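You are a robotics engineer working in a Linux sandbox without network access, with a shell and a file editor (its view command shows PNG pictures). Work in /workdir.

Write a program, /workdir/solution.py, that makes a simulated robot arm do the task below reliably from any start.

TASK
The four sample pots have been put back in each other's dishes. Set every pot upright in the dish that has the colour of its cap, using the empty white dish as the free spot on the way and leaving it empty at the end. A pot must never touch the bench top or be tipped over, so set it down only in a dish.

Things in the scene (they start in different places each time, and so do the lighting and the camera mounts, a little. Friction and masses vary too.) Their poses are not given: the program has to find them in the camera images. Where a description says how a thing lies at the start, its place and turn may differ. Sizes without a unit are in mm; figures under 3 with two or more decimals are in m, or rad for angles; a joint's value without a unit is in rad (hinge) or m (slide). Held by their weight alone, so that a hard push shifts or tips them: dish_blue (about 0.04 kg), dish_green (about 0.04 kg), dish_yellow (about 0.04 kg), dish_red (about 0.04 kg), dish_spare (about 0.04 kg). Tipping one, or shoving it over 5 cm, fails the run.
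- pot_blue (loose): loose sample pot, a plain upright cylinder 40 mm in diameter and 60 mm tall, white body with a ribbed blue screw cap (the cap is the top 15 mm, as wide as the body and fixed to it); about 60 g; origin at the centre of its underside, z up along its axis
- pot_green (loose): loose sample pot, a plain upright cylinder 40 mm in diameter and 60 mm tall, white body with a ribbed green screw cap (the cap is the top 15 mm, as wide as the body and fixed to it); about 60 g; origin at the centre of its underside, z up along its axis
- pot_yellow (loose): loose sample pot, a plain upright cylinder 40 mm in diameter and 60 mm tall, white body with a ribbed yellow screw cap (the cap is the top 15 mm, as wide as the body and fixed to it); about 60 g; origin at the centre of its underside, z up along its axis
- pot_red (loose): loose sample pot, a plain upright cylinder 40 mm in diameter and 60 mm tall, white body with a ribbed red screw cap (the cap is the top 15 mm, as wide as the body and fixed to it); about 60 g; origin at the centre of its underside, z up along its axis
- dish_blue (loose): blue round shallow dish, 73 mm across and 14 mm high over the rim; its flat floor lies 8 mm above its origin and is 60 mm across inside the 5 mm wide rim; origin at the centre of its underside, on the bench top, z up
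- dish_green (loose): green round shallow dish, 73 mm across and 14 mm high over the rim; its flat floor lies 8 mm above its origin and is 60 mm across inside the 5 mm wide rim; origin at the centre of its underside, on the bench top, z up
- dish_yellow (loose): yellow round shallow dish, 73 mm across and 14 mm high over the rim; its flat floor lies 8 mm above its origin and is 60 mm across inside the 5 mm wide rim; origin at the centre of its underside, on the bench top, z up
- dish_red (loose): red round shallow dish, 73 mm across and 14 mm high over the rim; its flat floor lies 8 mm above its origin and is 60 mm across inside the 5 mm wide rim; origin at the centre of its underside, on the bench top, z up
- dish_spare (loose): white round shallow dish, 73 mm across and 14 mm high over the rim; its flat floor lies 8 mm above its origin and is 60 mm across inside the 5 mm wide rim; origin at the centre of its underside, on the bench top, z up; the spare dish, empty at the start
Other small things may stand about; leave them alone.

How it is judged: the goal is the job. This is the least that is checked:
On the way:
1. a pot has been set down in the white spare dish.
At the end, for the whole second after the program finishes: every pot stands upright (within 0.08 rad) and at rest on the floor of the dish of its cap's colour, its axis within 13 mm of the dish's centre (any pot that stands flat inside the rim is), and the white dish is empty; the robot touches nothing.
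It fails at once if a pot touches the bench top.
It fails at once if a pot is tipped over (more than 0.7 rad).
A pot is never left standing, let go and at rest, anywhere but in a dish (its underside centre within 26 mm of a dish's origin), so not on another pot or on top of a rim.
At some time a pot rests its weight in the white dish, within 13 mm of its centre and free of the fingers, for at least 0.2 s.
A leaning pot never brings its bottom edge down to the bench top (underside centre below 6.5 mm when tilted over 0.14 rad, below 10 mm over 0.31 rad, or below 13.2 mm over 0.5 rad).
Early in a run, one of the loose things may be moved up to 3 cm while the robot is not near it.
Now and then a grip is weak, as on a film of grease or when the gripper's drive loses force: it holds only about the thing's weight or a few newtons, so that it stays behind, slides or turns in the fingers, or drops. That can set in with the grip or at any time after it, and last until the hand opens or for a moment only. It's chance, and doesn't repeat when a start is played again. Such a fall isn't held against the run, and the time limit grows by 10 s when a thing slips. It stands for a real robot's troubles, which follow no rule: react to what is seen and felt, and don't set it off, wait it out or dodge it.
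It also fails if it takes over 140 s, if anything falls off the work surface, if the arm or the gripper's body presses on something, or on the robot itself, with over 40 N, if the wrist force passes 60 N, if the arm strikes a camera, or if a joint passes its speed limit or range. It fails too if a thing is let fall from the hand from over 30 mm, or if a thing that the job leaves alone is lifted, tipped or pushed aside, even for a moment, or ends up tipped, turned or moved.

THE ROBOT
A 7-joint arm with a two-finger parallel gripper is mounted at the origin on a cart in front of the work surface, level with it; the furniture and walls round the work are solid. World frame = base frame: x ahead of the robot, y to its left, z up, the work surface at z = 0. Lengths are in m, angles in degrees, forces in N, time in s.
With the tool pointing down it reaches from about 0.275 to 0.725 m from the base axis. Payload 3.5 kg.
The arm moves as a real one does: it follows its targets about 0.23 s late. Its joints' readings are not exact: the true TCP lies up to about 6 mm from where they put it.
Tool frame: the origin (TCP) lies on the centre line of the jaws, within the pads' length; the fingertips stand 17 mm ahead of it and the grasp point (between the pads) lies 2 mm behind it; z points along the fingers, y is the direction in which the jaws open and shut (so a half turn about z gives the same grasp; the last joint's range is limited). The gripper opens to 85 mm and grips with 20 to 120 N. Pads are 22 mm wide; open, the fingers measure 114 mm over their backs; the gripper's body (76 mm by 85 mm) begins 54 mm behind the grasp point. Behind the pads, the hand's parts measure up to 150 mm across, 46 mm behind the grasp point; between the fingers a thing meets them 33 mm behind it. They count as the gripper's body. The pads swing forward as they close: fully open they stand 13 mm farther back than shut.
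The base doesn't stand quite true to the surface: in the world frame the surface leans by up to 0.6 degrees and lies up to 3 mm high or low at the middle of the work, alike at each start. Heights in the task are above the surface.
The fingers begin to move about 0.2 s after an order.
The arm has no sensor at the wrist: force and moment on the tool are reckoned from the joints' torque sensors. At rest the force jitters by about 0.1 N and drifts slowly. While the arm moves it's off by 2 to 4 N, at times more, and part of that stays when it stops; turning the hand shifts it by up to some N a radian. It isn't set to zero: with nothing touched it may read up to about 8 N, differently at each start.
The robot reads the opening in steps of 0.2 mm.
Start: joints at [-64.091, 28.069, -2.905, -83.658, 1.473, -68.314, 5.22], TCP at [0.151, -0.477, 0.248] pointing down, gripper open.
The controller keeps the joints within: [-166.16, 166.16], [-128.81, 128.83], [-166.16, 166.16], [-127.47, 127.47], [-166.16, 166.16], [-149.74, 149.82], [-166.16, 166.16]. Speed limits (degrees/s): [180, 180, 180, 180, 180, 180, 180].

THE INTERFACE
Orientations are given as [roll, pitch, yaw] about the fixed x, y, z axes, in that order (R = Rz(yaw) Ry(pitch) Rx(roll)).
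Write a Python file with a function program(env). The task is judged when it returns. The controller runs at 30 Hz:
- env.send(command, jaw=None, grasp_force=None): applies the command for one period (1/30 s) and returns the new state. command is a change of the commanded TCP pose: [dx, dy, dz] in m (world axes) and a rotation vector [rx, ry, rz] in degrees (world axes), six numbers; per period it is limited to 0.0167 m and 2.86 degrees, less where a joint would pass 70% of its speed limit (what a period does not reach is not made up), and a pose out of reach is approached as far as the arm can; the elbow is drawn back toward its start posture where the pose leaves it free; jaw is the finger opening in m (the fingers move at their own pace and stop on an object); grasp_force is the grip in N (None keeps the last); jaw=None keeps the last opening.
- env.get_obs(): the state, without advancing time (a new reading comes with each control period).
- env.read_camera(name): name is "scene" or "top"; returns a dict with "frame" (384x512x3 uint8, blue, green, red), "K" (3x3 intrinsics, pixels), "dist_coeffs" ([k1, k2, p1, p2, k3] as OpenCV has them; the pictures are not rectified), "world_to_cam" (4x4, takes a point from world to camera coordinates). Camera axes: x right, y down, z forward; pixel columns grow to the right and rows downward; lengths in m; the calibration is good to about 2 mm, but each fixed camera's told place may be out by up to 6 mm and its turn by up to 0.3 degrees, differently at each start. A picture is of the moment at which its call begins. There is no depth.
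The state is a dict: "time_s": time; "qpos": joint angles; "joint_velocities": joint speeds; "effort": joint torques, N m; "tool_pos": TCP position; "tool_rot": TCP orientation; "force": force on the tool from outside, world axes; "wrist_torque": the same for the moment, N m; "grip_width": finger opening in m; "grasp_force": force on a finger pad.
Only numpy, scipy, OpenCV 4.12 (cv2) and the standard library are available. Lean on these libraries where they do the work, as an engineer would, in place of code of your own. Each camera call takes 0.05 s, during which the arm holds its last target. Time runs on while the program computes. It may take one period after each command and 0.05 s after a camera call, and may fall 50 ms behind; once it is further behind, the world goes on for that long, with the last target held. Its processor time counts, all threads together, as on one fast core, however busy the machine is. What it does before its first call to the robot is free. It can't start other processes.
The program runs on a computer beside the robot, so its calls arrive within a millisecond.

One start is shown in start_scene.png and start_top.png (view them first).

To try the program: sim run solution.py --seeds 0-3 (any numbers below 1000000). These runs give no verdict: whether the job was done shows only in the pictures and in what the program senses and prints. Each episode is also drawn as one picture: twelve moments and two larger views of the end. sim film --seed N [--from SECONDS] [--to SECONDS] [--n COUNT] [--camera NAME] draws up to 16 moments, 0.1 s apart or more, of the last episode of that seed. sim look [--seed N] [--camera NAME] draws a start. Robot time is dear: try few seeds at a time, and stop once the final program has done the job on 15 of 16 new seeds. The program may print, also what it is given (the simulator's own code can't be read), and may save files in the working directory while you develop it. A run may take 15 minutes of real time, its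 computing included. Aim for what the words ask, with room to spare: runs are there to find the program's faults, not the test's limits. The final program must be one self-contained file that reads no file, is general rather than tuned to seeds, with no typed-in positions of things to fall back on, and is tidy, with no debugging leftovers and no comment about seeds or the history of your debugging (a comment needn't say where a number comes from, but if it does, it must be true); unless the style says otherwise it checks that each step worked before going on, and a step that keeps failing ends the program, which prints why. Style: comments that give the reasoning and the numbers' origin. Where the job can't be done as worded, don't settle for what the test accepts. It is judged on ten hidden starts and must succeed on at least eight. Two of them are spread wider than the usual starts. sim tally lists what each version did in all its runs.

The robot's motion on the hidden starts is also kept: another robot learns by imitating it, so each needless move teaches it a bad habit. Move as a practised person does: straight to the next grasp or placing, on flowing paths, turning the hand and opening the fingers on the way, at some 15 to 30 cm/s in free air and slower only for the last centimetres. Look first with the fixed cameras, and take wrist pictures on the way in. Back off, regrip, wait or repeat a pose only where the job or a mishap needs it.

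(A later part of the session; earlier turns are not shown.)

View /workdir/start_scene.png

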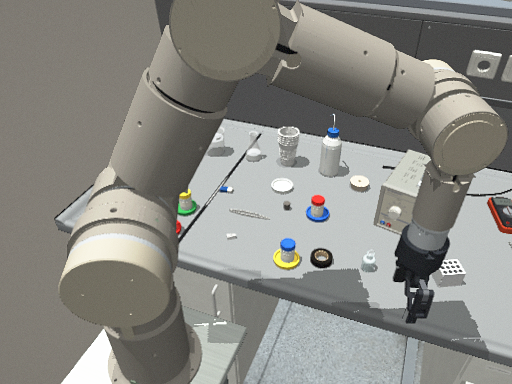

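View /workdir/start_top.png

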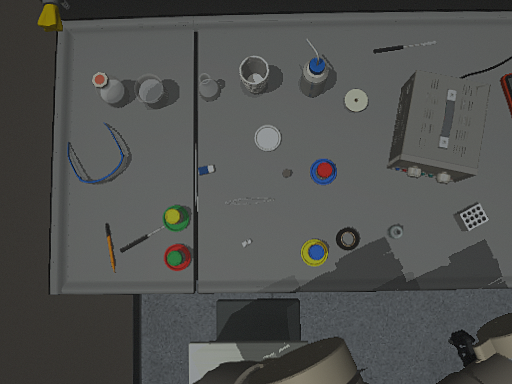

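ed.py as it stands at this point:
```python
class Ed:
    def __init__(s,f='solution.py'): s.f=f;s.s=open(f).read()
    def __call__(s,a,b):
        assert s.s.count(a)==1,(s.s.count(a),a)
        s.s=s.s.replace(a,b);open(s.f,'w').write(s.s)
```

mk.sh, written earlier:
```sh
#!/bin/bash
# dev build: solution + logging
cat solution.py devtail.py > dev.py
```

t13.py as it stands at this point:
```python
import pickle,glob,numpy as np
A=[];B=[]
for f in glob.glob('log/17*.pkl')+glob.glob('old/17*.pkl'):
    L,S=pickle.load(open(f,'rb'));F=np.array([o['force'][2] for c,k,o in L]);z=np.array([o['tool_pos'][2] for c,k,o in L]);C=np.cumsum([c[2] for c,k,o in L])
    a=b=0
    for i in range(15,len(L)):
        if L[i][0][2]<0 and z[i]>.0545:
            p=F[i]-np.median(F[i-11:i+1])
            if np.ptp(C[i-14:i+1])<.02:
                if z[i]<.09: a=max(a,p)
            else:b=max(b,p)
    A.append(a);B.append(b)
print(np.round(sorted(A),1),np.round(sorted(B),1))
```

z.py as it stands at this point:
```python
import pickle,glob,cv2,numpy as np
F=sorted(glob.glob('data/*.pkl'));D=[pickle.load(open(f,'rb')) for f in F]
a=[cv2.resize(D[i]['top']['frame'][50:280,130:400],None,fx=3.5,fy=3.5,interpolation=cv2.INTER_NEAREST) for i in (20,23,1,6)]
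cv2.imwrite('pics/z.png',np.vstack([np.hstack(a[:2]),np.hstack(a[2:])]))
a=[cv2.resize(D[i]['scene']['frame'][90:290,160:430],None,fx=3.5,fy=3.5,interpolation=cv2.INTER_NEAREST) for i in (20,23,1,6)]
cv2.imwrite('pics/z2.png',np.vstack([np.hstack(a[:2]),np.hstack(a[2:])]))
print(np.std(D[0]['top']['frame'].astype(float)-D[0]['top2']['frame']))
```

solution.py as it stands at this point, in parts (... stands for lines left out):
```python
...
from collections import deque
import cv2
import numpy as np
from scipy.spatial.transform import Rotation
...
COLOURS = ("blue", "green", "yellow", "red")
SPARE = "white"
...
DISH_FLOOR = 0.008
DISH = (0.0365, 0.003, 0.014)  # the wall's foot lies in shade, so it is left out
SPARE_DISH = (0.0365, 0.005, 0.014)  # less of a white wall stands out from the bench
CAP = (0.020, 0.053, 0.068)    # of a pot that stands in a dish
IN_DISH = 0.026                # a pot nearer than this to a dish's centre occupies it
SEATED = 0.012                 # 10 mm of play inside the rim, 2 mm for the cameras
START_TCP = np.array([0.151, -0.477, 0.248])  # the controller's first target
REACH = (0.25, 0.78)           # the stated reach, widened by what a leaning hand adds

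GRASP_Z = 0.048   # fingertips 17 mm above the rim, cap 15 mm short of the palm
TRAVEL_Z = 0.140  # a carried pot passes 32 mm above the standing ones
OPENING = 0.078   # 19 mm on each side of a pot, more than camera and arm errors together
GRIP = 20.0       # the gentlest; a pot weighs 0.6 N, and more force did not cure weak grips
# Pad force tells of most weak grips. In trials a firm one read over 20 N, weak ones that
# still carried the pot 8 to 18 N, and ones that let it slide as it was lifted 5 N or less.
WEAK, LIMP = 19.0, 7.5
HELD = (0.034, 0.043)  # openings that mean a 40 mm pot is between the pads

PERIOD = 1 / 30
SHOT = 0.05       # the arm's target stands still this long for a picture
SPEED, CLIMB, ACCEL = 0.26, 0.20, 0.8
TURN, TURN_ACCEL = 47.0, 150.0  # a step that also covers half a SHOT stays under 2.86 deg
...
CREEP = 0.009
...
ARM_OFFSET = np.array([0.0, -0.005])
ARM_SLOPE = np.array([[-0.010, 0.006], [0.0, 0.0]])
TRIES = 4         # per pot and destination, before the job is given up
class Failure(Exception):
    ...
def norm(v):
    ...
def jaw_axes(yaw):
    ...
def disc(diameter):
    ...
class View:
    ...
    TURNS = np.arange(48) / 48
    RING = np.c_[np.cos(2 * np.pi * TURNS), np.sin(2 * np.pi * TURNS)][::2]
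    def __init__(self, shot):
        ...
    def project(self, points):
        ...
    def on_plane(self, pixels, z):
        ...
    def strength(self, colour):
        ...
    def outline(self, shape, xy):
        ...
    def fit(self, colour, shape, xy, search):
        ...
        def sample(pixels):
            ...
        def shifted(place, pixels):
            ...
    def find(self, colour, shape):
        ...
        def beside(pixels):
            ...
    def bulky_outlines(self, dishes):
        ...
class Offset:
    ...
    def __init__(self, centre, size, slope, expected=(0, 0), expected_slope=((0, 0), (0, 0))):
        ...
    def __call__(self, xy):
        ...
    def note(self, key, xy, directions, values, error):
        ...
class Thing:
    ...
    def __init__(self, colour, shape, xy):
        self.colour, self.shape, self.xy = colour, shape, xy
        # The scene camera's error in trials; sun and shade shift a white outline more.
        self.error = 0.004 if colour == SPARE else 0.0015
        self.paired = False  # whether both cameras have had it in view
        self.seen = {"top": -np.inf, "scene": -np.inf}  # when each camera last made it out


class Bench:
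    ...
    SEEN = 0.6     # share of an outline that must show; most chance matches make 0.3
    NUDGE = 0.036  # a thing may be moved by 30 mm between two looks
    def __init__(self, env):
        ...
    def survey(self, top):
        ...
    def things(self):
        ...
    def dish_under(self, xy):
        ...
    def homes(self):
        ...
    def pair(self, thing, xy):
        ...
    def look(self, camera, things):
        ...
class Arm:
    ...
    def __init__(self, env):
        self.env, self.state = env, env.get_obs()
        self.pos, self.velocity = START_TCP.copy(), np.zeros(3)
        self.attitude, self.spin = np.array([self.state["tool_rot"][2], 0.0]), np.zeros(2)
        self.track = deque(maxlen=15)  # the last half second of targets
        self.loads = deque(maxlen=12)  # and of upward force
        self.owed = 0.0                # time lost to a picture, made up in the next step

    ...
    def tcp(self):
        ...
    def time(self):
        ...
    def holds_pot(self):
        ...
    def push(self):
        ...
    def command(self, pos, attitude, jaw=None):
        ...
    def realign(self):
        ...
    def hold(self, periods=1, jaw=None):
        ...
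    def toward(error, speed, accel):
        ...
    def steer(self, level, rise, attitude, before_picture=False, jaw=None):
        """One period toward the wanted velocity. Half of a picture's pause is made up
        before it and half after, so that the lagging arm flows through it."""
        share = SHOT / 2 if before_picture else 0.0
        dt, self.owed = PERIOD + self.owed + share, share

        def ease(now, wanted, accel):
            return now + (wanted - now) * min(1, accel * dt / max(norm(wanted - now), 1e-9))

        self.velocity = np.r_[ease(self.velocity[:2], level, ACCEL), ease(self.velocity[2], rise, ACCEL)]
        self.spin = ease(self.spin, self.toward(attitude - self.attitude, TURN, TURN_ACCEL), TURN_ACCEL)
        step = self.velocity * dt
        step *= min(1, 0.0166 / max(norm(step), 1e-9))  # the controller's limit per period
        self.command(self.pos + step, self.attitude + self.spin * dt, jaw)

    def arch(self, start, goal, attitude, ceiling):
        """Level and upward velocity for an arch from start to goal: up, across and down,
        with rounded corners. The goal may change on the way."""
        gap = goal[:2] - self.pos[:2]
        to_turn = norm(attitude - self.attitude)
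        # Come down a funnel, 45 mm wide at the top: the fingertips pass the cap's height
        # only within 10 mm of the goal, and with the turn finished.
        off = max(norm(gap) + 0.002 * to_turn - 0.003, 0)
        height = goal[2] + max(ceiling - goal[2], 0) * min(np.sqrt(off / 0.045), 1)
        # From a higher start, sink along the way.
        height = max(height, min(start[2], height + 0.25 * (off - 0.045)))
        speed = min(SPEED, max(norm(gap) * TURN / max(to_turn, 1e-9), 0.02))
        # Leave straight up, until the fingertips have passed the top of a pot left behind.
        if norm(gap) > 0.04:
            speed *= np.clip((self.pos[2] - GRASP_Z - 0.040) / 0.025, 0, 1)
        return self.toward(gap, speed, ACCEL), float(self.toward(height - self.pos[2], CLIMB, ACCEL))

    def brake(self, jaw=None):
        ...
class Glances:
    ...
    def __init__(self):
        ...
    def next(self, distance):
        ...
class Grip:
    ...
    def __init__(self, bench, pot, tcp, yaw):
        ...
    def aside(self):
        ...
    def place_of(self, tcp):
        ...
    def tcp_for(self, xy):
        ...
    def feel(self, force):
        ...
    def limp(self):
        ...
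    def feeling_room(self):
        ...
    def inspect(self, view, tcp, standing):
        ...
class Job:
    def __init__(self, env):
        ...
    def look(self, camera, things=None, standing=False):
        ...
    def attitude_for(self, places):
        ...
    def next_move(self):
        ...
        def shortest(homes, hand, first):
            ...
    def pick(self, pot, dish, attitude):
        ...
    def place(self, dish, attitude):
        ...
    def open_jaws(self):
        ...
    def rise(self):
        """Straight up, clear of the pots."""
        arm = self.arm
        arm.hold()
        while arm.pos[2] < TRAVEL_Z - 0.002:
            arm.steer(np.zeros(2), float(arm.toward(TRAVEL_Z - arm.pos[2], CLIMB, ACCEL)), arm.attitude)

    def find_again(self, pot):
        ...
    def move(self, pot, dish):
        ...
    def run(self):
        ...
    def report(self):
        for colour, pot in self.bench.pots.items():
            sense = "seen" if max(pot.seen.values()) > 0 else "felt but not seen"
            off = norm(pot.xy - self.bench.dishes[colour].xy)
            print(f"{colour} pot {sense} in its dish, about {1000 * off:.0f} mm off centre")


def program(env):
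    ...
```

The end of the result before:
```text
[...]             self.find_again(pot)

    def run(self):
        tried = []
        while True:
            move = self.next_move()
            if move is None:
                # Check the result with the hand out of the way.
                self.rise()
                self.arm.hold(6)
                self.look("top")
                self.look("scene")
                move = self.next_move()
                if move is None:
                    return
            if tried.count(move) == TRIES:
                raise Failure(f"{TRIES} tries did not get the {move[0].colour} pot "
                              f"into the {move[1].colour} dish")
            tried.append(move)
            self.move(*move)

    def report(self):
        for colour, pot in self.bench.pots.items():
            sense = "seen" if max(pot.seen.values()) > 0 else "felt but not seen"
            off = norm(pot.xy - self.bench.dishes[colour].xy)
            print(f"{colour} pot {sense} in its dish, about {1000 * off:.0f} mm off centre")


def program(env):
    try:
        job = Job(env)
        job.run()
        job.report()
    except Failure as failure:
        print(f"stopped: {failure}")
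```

```bash
cd /workdir; python3 - <<'E'
from ed import Ed
rep=Ed()
rep('''# still carried the pot 8 to 18 N, and ones that let it slide as it was lifted 5 N or less.''','''# carried the pot across 8 to 18 N, and ones that let it slide on lifting about 5 N or less.''')
rep("sun and shade","light and shade")
rep("# and of upward force","# the last 0.4 s of upward force")
rep('''"seen" if max(pot.seen.values()) > 0 else "felt but not seen"''','''"seen" if max(pot.seen.values()) > 0 else "set (but hidden from view)"''')
rep('''        self.velocity = np.r_[ease(self.velocity[:2], level, ACCEL), ease(self.velocity[2], rise, ACCEL)]
        self.spin = ease(self.spin, self.toward(attitude - self.attitude, TURN, TURN_ACCEL), TURN_ACCEL)
''','''        self.velocity = np.r_[ease(self.velocity[:2], level, ACCEL),
                              ease(self.velocity[2], rise, ACCEL)]
        spin = self.toward(attitude - self.attitude, TURN, TURN_ACCEL)
        self.spin = ease(self.spin, spin, TURN_ACCEL)
''')
rep('''            arm.steer(np.zeros(2), float(arm.toward(TRAVEL_Z - arm.pos[2], CLIMB, ACCEL)), arm.attitude)
''','''            arm.steer(np.zeros(2), arm.toward(TRAVEL_Z - arm.pos[2], CLIMB, ACCEL), arm.attitude)
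''')
rep("float(self.toward(height - self.pos[2], CLIMB, ACCEL))","self.toward(height - self.pos[2], CLIMB, ACCEL)")
E
sed -i 's/if z\[i\]<.09: a=max(a,p)/if z[i]<.09: a=max(a,p);p>3 and print(f,L[i][2]["time_s"],z[i],F[i-1:i+4])/' t13.py; python3 t13.py | head -3; sim run solution.py --seeds 200-207
```

```text
old/1799219683_1522.pkl 12.825 0.05458385959980927 [-0.04066392  6.24735357 10.38130182 10.50021496 14.94839543]
[0.5 0.8 0.8 0.9 0.9 0.9 1.1 1.1 1.1 1.2 1.3 1.3 1.5 1.5 1.5 1.5 1.8 2.
 2.1 7. ] [1.9 2.  2.4 2.5 2.5 2.5 2.6 2.6 2.7 2.7 2.8 2.9 2.9 2.9 3.  3.  3.1 3.3
seed 200: ran (36.04 s, 0.14 s of it while the program computed)
  peaks (forces smoothed over 0.04 s; joint_speed as a share of its limit): {'wrist_N': 15.35, 'joint_speed': 0.34}
  printed:
    limp grip: the yellow pot goes back for a fresh one
    the yellow pot slipped out of the fingers
    blue pot seen in its dish, about 1 mm off centre
    green pot seen in its dish, about 1 mm off centre
    yellow pot seen in its dish, about 1 mm off centre
    red pot seen in its dish, about 0 mm off centre
seed 201: ran (33.55 s, 0.05 s of it while the program computed)
  peaks (forces smoothed over 0.04 s; joint_speed as a share of its limit): {'wrist_N': 25.79, 'joint_speed': 0.34}
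  printed:
    blue pot seen in its dish, about 4 mm off centre
    green pot seen in its dish, about 0 mm off centre
    yellow pot seen in its dish, about 0 mm off centre
    red pot seen in its dish, about 1 mm off centre
seed 202: ran (43.83 s, 0.08 s of it while the program computed)
  peaks (forces smoothed over 0.04 s; joint_speed as a share of its limit): {'wrist_N': 22.58, 'joint_speed': 0.31}
  printed:
    no firm grip on the red pot
    blue pot seen in its dish, about 1 mm off centre
    green pot seen in its dish, about 1 mm off centre
    yellow pot seen in its dish, about 0 mm off centre
    red pot seen in its dish, about 5 mm off centre
seed 203: ran (39.34 s, 0.07 s of it while the program computed)
  peaks (forces smoothed over 0.04 s; joint_speed as a share of its limit): {'wrist_N': 24.33, 'joint_speed': 0.35}
  printed:
    limp grip: the yellow pot goes back for a fresh one
    the yellow pot slipped out of the fingers
    blue pot seen in its dish, about 1 mm off centre
    green pot seen in its dish, about 0 mm off centre
    yellow pot seen in its dish, about 1 mm off centre
    red pot seen in its dish, about 1 mm off centre
seed 204: ran (31.77 s, 0.2 s of it while the program computed)
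  peaks (forces smoothed over 0.04 s; joint_speed as a share of its limit): {'wrist_N': 19.18, 'joint_speed': 0.33}
  printed:
    blue pot seen in its dish, about 0 mm off centre
    green pot set (but hidden from view) in its dish, about 1 mm off centre
    yellow pot seen in its dish, about 0 mm off centre
    red pot seen in its dish, about 1 mm off centre
seed 205: ran (32.29 s, 0.19 s of it while the program computed)
  peaks (forces smoothed over 0.04 s; joint_speed as a share of its limit): {'wrist_N': 20.73, 'joint_speed': 0.38}
  printed:
    blue pot seen in its dish, about 1 mm off centre
    green pot seen in its dish, about 1 mm off centre
    yellow pot seen in its dish, about 1 mm off centre
    red pot seen in its dish, about 0 mm off centre
seed 206: ran (43.54 s, 0.07 s of it while the program computed)
  peaks (forces smoothed over 0.04 s; joint_speed as a share of its limit): {'wrist_N': 18.04, 'joint_speed': 0.28}
  printed:
    limp grip: the blue pot goes back for a fresh one
    the blue pot slipped out of the fingers
    blue pot seen in its dish, about 1 mm off centre
    green pot seen in its dish, about 0 mm off centre
    yellow pot seen in its dish, about 1 mm off centre
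    red pot seen in its dish, about 1 mm off centre
seed 207: ran (31.59 s, 0.09 s of it while the program computed)
  peaks (forces smoothed over 0.04 s; joint_speed as a share of its limit): {'wrist_N': 19.08, 'joint_speed': 0.27}
  printed:
    blue pot seen in its dish, about 1 mm off centre
    green pot seen in its dish, about 0 mm off centre
    yellow pot seen in its dish, about 1 mm off centre
    red pot seen in its dish, about 1 mm off centre
seed 200 drawn, picture: /workdir/pics/film_55_200.png
seed 201 drawn, picture: /workdir/pics/film_55_201.png
seed 202 drawn, picture: /workdir/pics/film_55_202.png
seed 203 drawn, picture: /workdir/pics/film_55_203.png
seed 204 drawn, picture: /workdir/pics/film_55_204.png
seed 205 drawn, picture: /workdir/pics/film_55_205.png
seed 206 drawn, picture: /workdir/pics/film_55_206.png
seed 207 drawn, picture: /workdir/pics/film_55_207.png
8 run
```

```bash
cd /workdir; cat > fin.py <<'E'
import sys,glob,cv2,numpy as np
T=[]
for s in sys.argv[1:]:
    im=cv2.imread(sorted(glob.glob('pics/film_*_%s.png'%s))[-1])[675:]
    t=np.hstack([im[110:350,130:470],im[130:370,760:1020]]);t=cv2.resize(t,None,fx=1.55,fy=1.55,interpolation=cv2.INTER_CUBIC)
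    T.append(cv2.putText(cv2.convertScaleAbs(t,alpha=1.3),s,(3,20),0,.7,(0,255,255),2))
cv2.imwrite('pics/z.png',np.vstack([np.hstack(T[i:i+2]) for i in range(0,len(T),2)]))
E
python3 fin.py 200 201 202 203 204 205 206 207; sim tally | tail -3
```

View /workdir/pics/z.png

View /workdir/pics/film_55_200.png

```text
version 8, dev.py: 4 runs, on seeds 104-107; peak wrist force 40 N, highest fall 0 mm, largest shift of a thing to be left alone 0 mm
version 9, inj.py: 1 runs, on seeds 108; peak wrist force 20 N, highest fall 0 mm, largest shift of a thing to be left alone 0 mm
version 10, solution.py as it stands: 8 runs, on seeds 200-207; peak wrist force 26 N, highest fall 0 mm, largest shift of a thing to be left alone 0 mm
```

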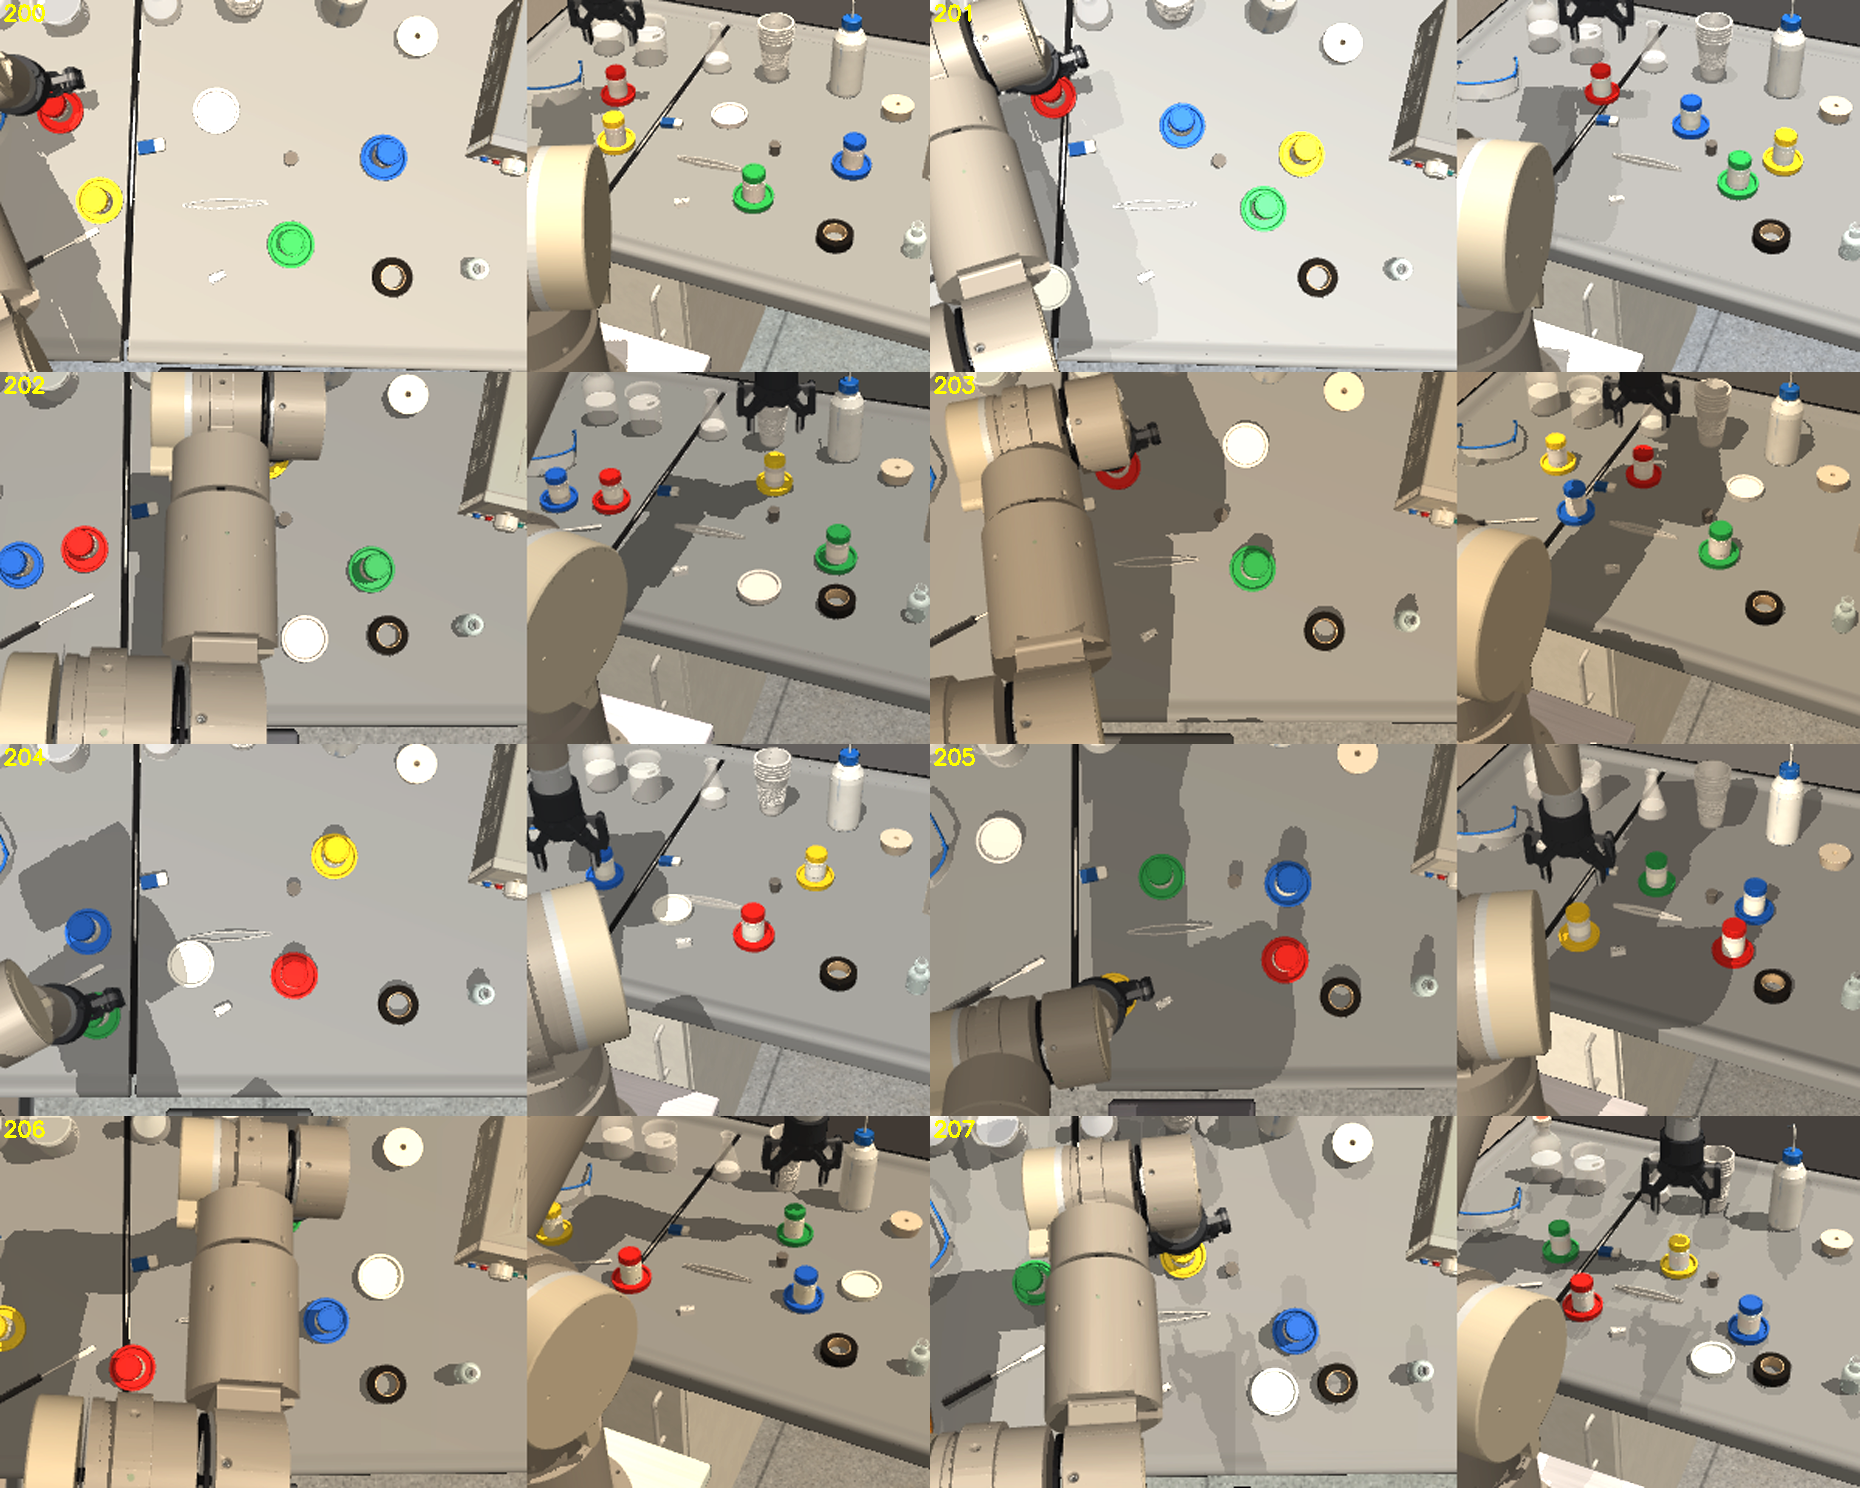

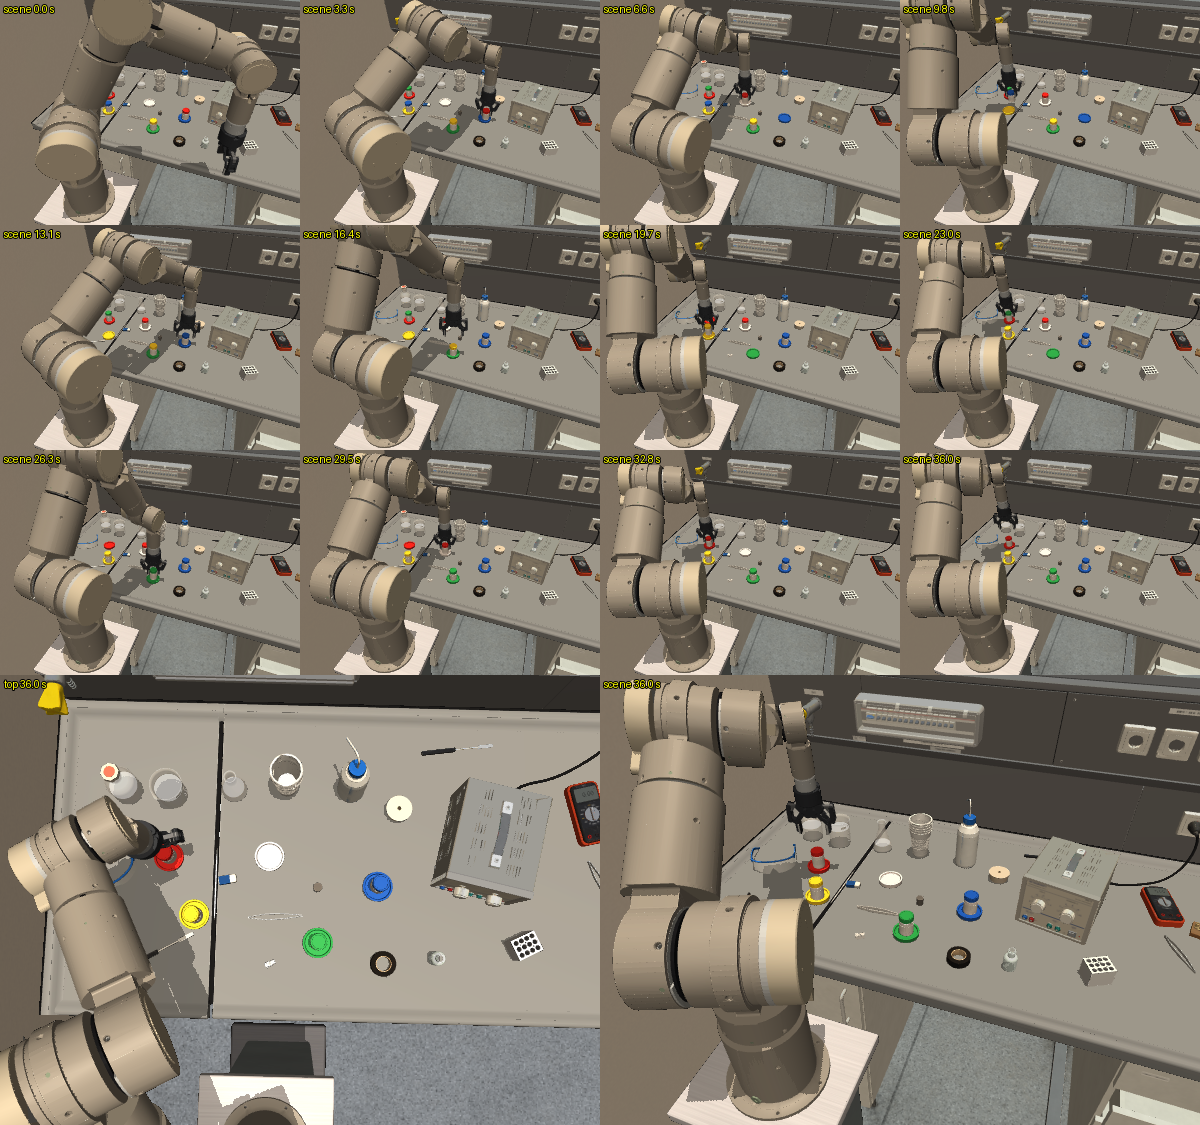

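```bash
cd /workdir; sim run solution.py --seeds 208-215 | grep -v drawn; python3 fin.py 208 209 210 211 212 213 214 215; sim tally | tail -1
```

View /workdir/pics/z.png

```text
seed 208: ran (39.14 s, 0.11 s of it while the program computed)
  peaks (forces smoothed over 0.04 s; joint_speed as a share of its limit): {'wrist_N': 21.08, 'joint_speed': 0.25}
  printed:
    blue pot seen in its dish, about 0 mm off centre
    green pot seen in its dish, about 0 mm off centre
    yellow pot seen in its dish, about 1 mm off centre
    red pot seen in its dish, about 0 mm off centre
seed 209: ran (31.3 s, 0.1 s of it while the program computed)
  peaks (forces smoothed over 0.04 s; joint_speed as a share of its limit): {'wrist_N': 21.5, 'joint_speed': 0.28}
  printed:
    blue pot seen in its dish, about 1 mm off centre
    green pot seen in its dish, about 1 mm off centre
    yellow pot seen in its dish, about 0 mm off centre
    red pot seen in its dish, about 1 mm off centre
seed 210: ran (32.1 s, 0.1 s of it while the program computed)
  peaks (forces smoothed over 0.04 s; joint_speed as a share of its limit): {'wrist_N': 20.8, 'joint_speed': 0.33}
  printed:
    blue pot seen in its dish, about 4 mm off centre
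    green pot seen in its dish, about 1 mm off centre
    yellow pot seen in its dish, about 1 mm off centre
    red pot seen in its dish, about 1 mm off centre
seed 211: ran (38.35 s, 0.1 s of it while the program computed)
  peaks (forces smoothed over 0.04 s; joint_speed as a share of its limit): {'wrist_N': 19.77, 'joint_speed': 0.34}
  printed:
    blue pot seen in its dish, about 1 mm off centre
    green pot seen in its dish, about 0 mm off centre
    yellow pot seen in its dish, about 0 mm off centre
    red pot set (but hidden from view) in its dish, about 1 mm off centre
seed 212: ran (41.58 s, 0.08 s of it while the program computed)
  peaks (forces smoothed over 0.04 s; joint_speed as a share of its limit): {'wrist_N': 17.68, 'joint_speed': 0.35}
  printed:
    blue pot seen in its dish, about 4 mm off centre
    green pot seen in its dish, about 0 mm off centre
    yellow pot seen in its dish, about 1 mm off centre
    red pot seen in its dish, about 1 mm off centre
seed 213: ran (40.36 s, 0.09 s of it while the program computed)
  peaks (forces smoothed over 0.04 s; joint_speed as a share of its limit): {'wrist_N': 16.85, 'joint_speed': 0.33}
  printed:
    blue pot seen in its dish, about 0 mm off centre
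    green pot seen in its dish, about 1 mm off centre
    yellow pot seen in its dish, about 1 mm off centre
    red pot seen in its dish, about 1 mm off centre
seed 214: ran (33.79 s, 0.09 s of it while the program computed)
  peaks (forces smoothed over 0.04 s; joint_speed as a share of its limit): {'wrist_N': 16.62, 'joint_speed': 0.27}
  printed:
    blue pot seen in its dish, about 1 mm off centre
    green pot seen in its dish, about 2 mm off centre
    yellow pot seen in its dish, about 0 mm off centre
    red pot seen in its dish, about 1 mm off centre
seed 215: ran (31.95 s, 0.08 s of it while the program computed)
  peaks (forces smoothed over 0.04 s; joint_speed as a share of its limit): {'wrist_N': 19.87, 'joint_speed': 0.33}
  printed:
    blue pot seen in its dish, about 1 mm off centre
    green pot seen in its dish, about 1 mm off centre
    yellow pot seen in its dish, about 1 mm off centre
    red pot seen in its dish, about 1 mm off centre
8 run
version 10, solution.py as it stands: 16 runs, on seeds 200-215; peak wrist force 26 N, highest fall 0 mm, largest shift of a thing to be left alone 0 mm
```

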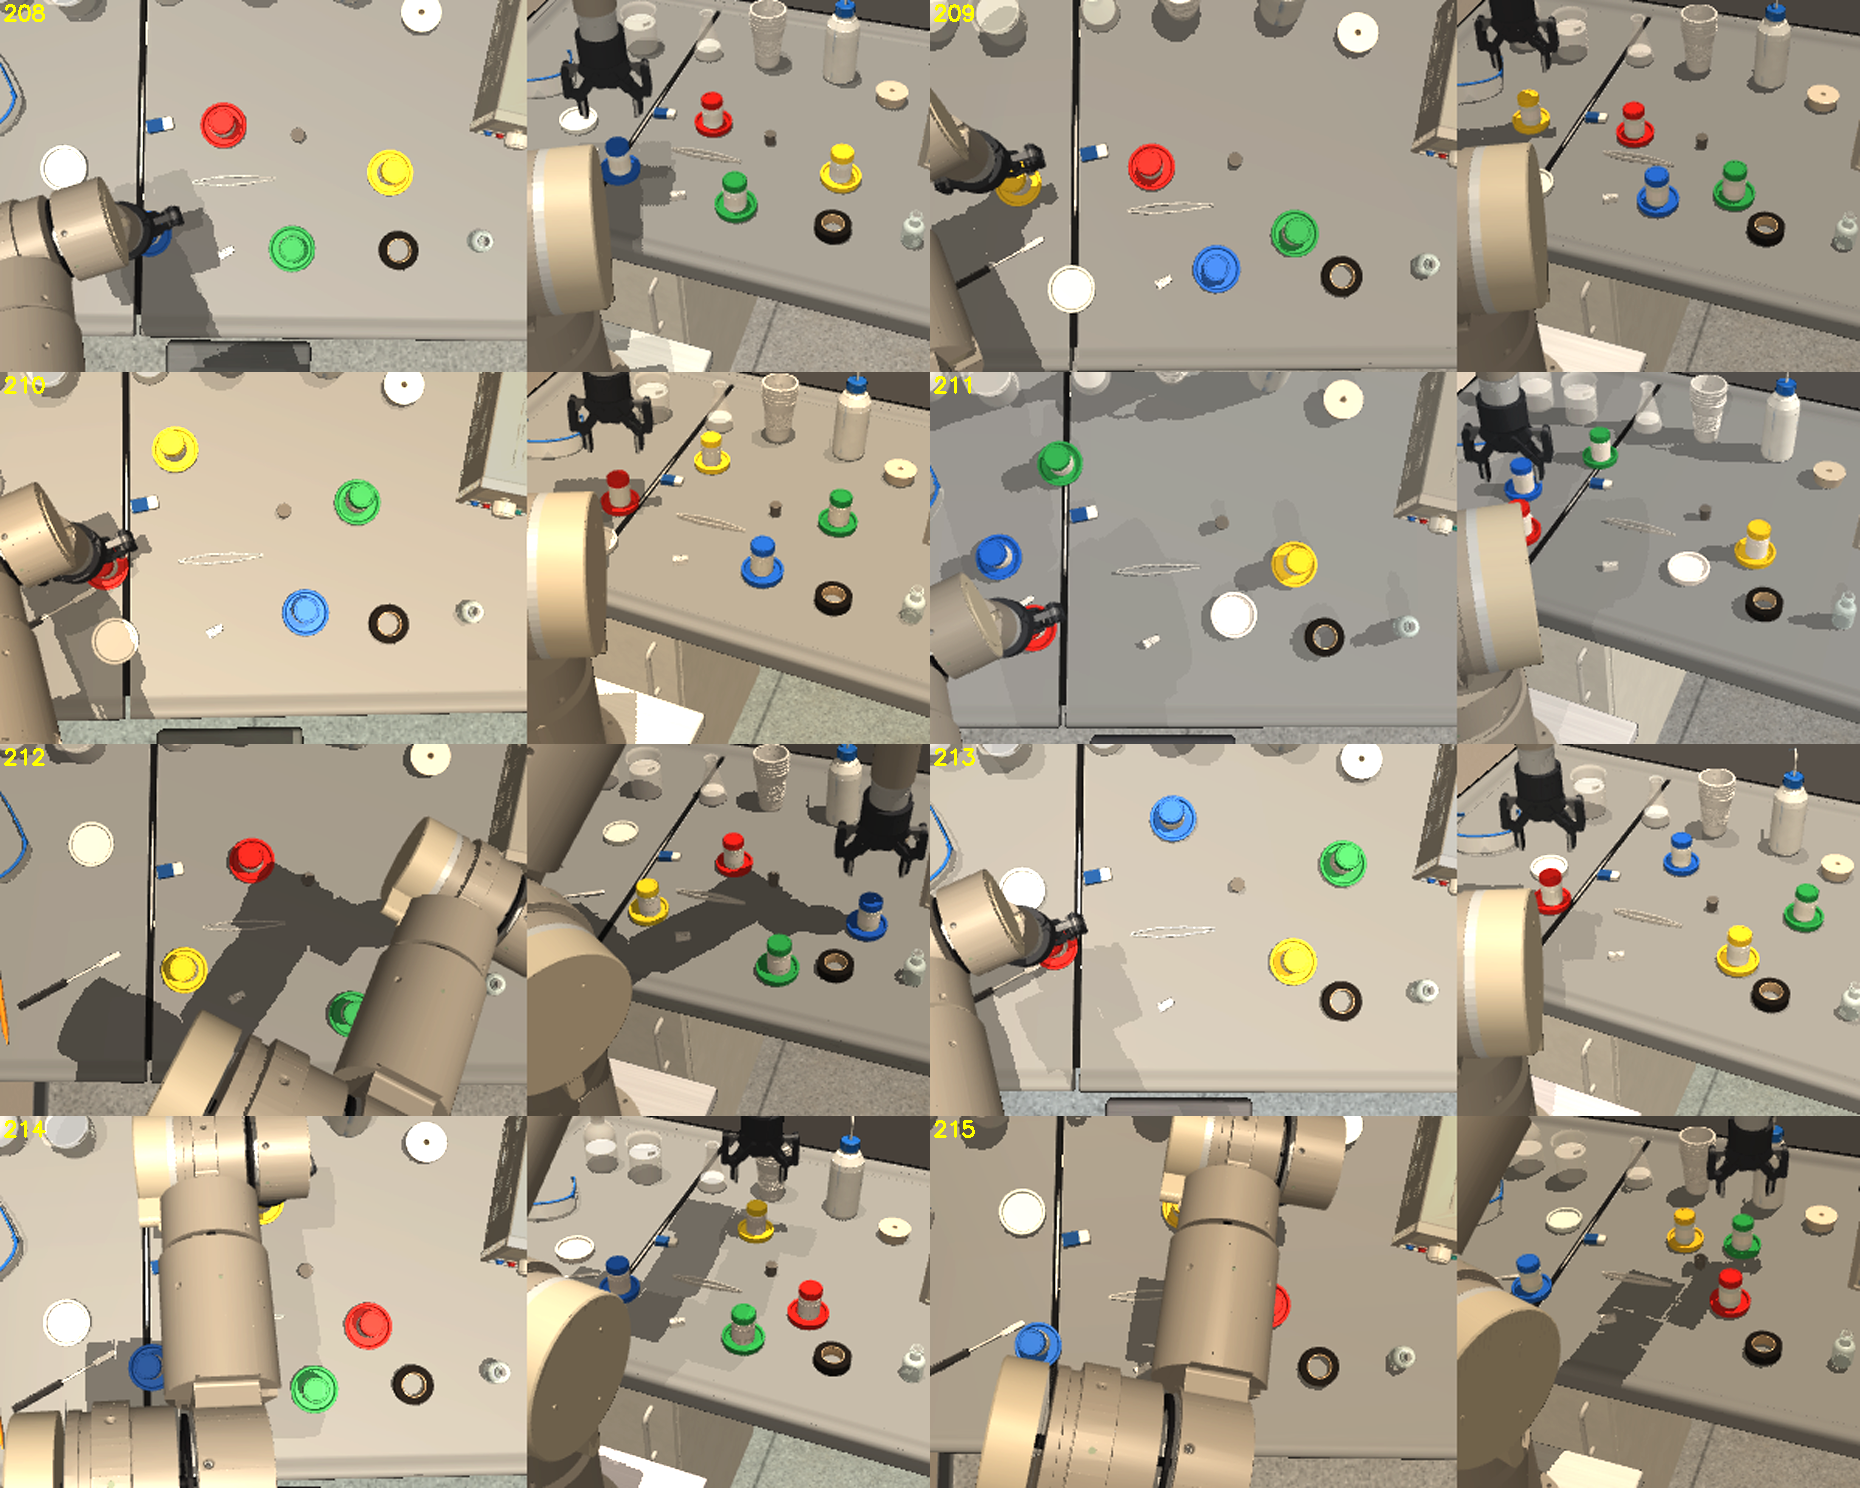

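```bash
cd /workdir; rm -rf data log old __pycache__ *.npy mk.sh; find . -maxdepth 1 -name '*.py' ! -name solution.py -delete; ls; sim tally | tail -1
```

```text
pics
solution.py
start_scene.png
start_top.png
version 10, solution.py as it stands: 16 runs, on seeds 200-215; peak wrist force 26 N, highest fall 0 mm, largest shift of a thing to be left alone 0 mm
```

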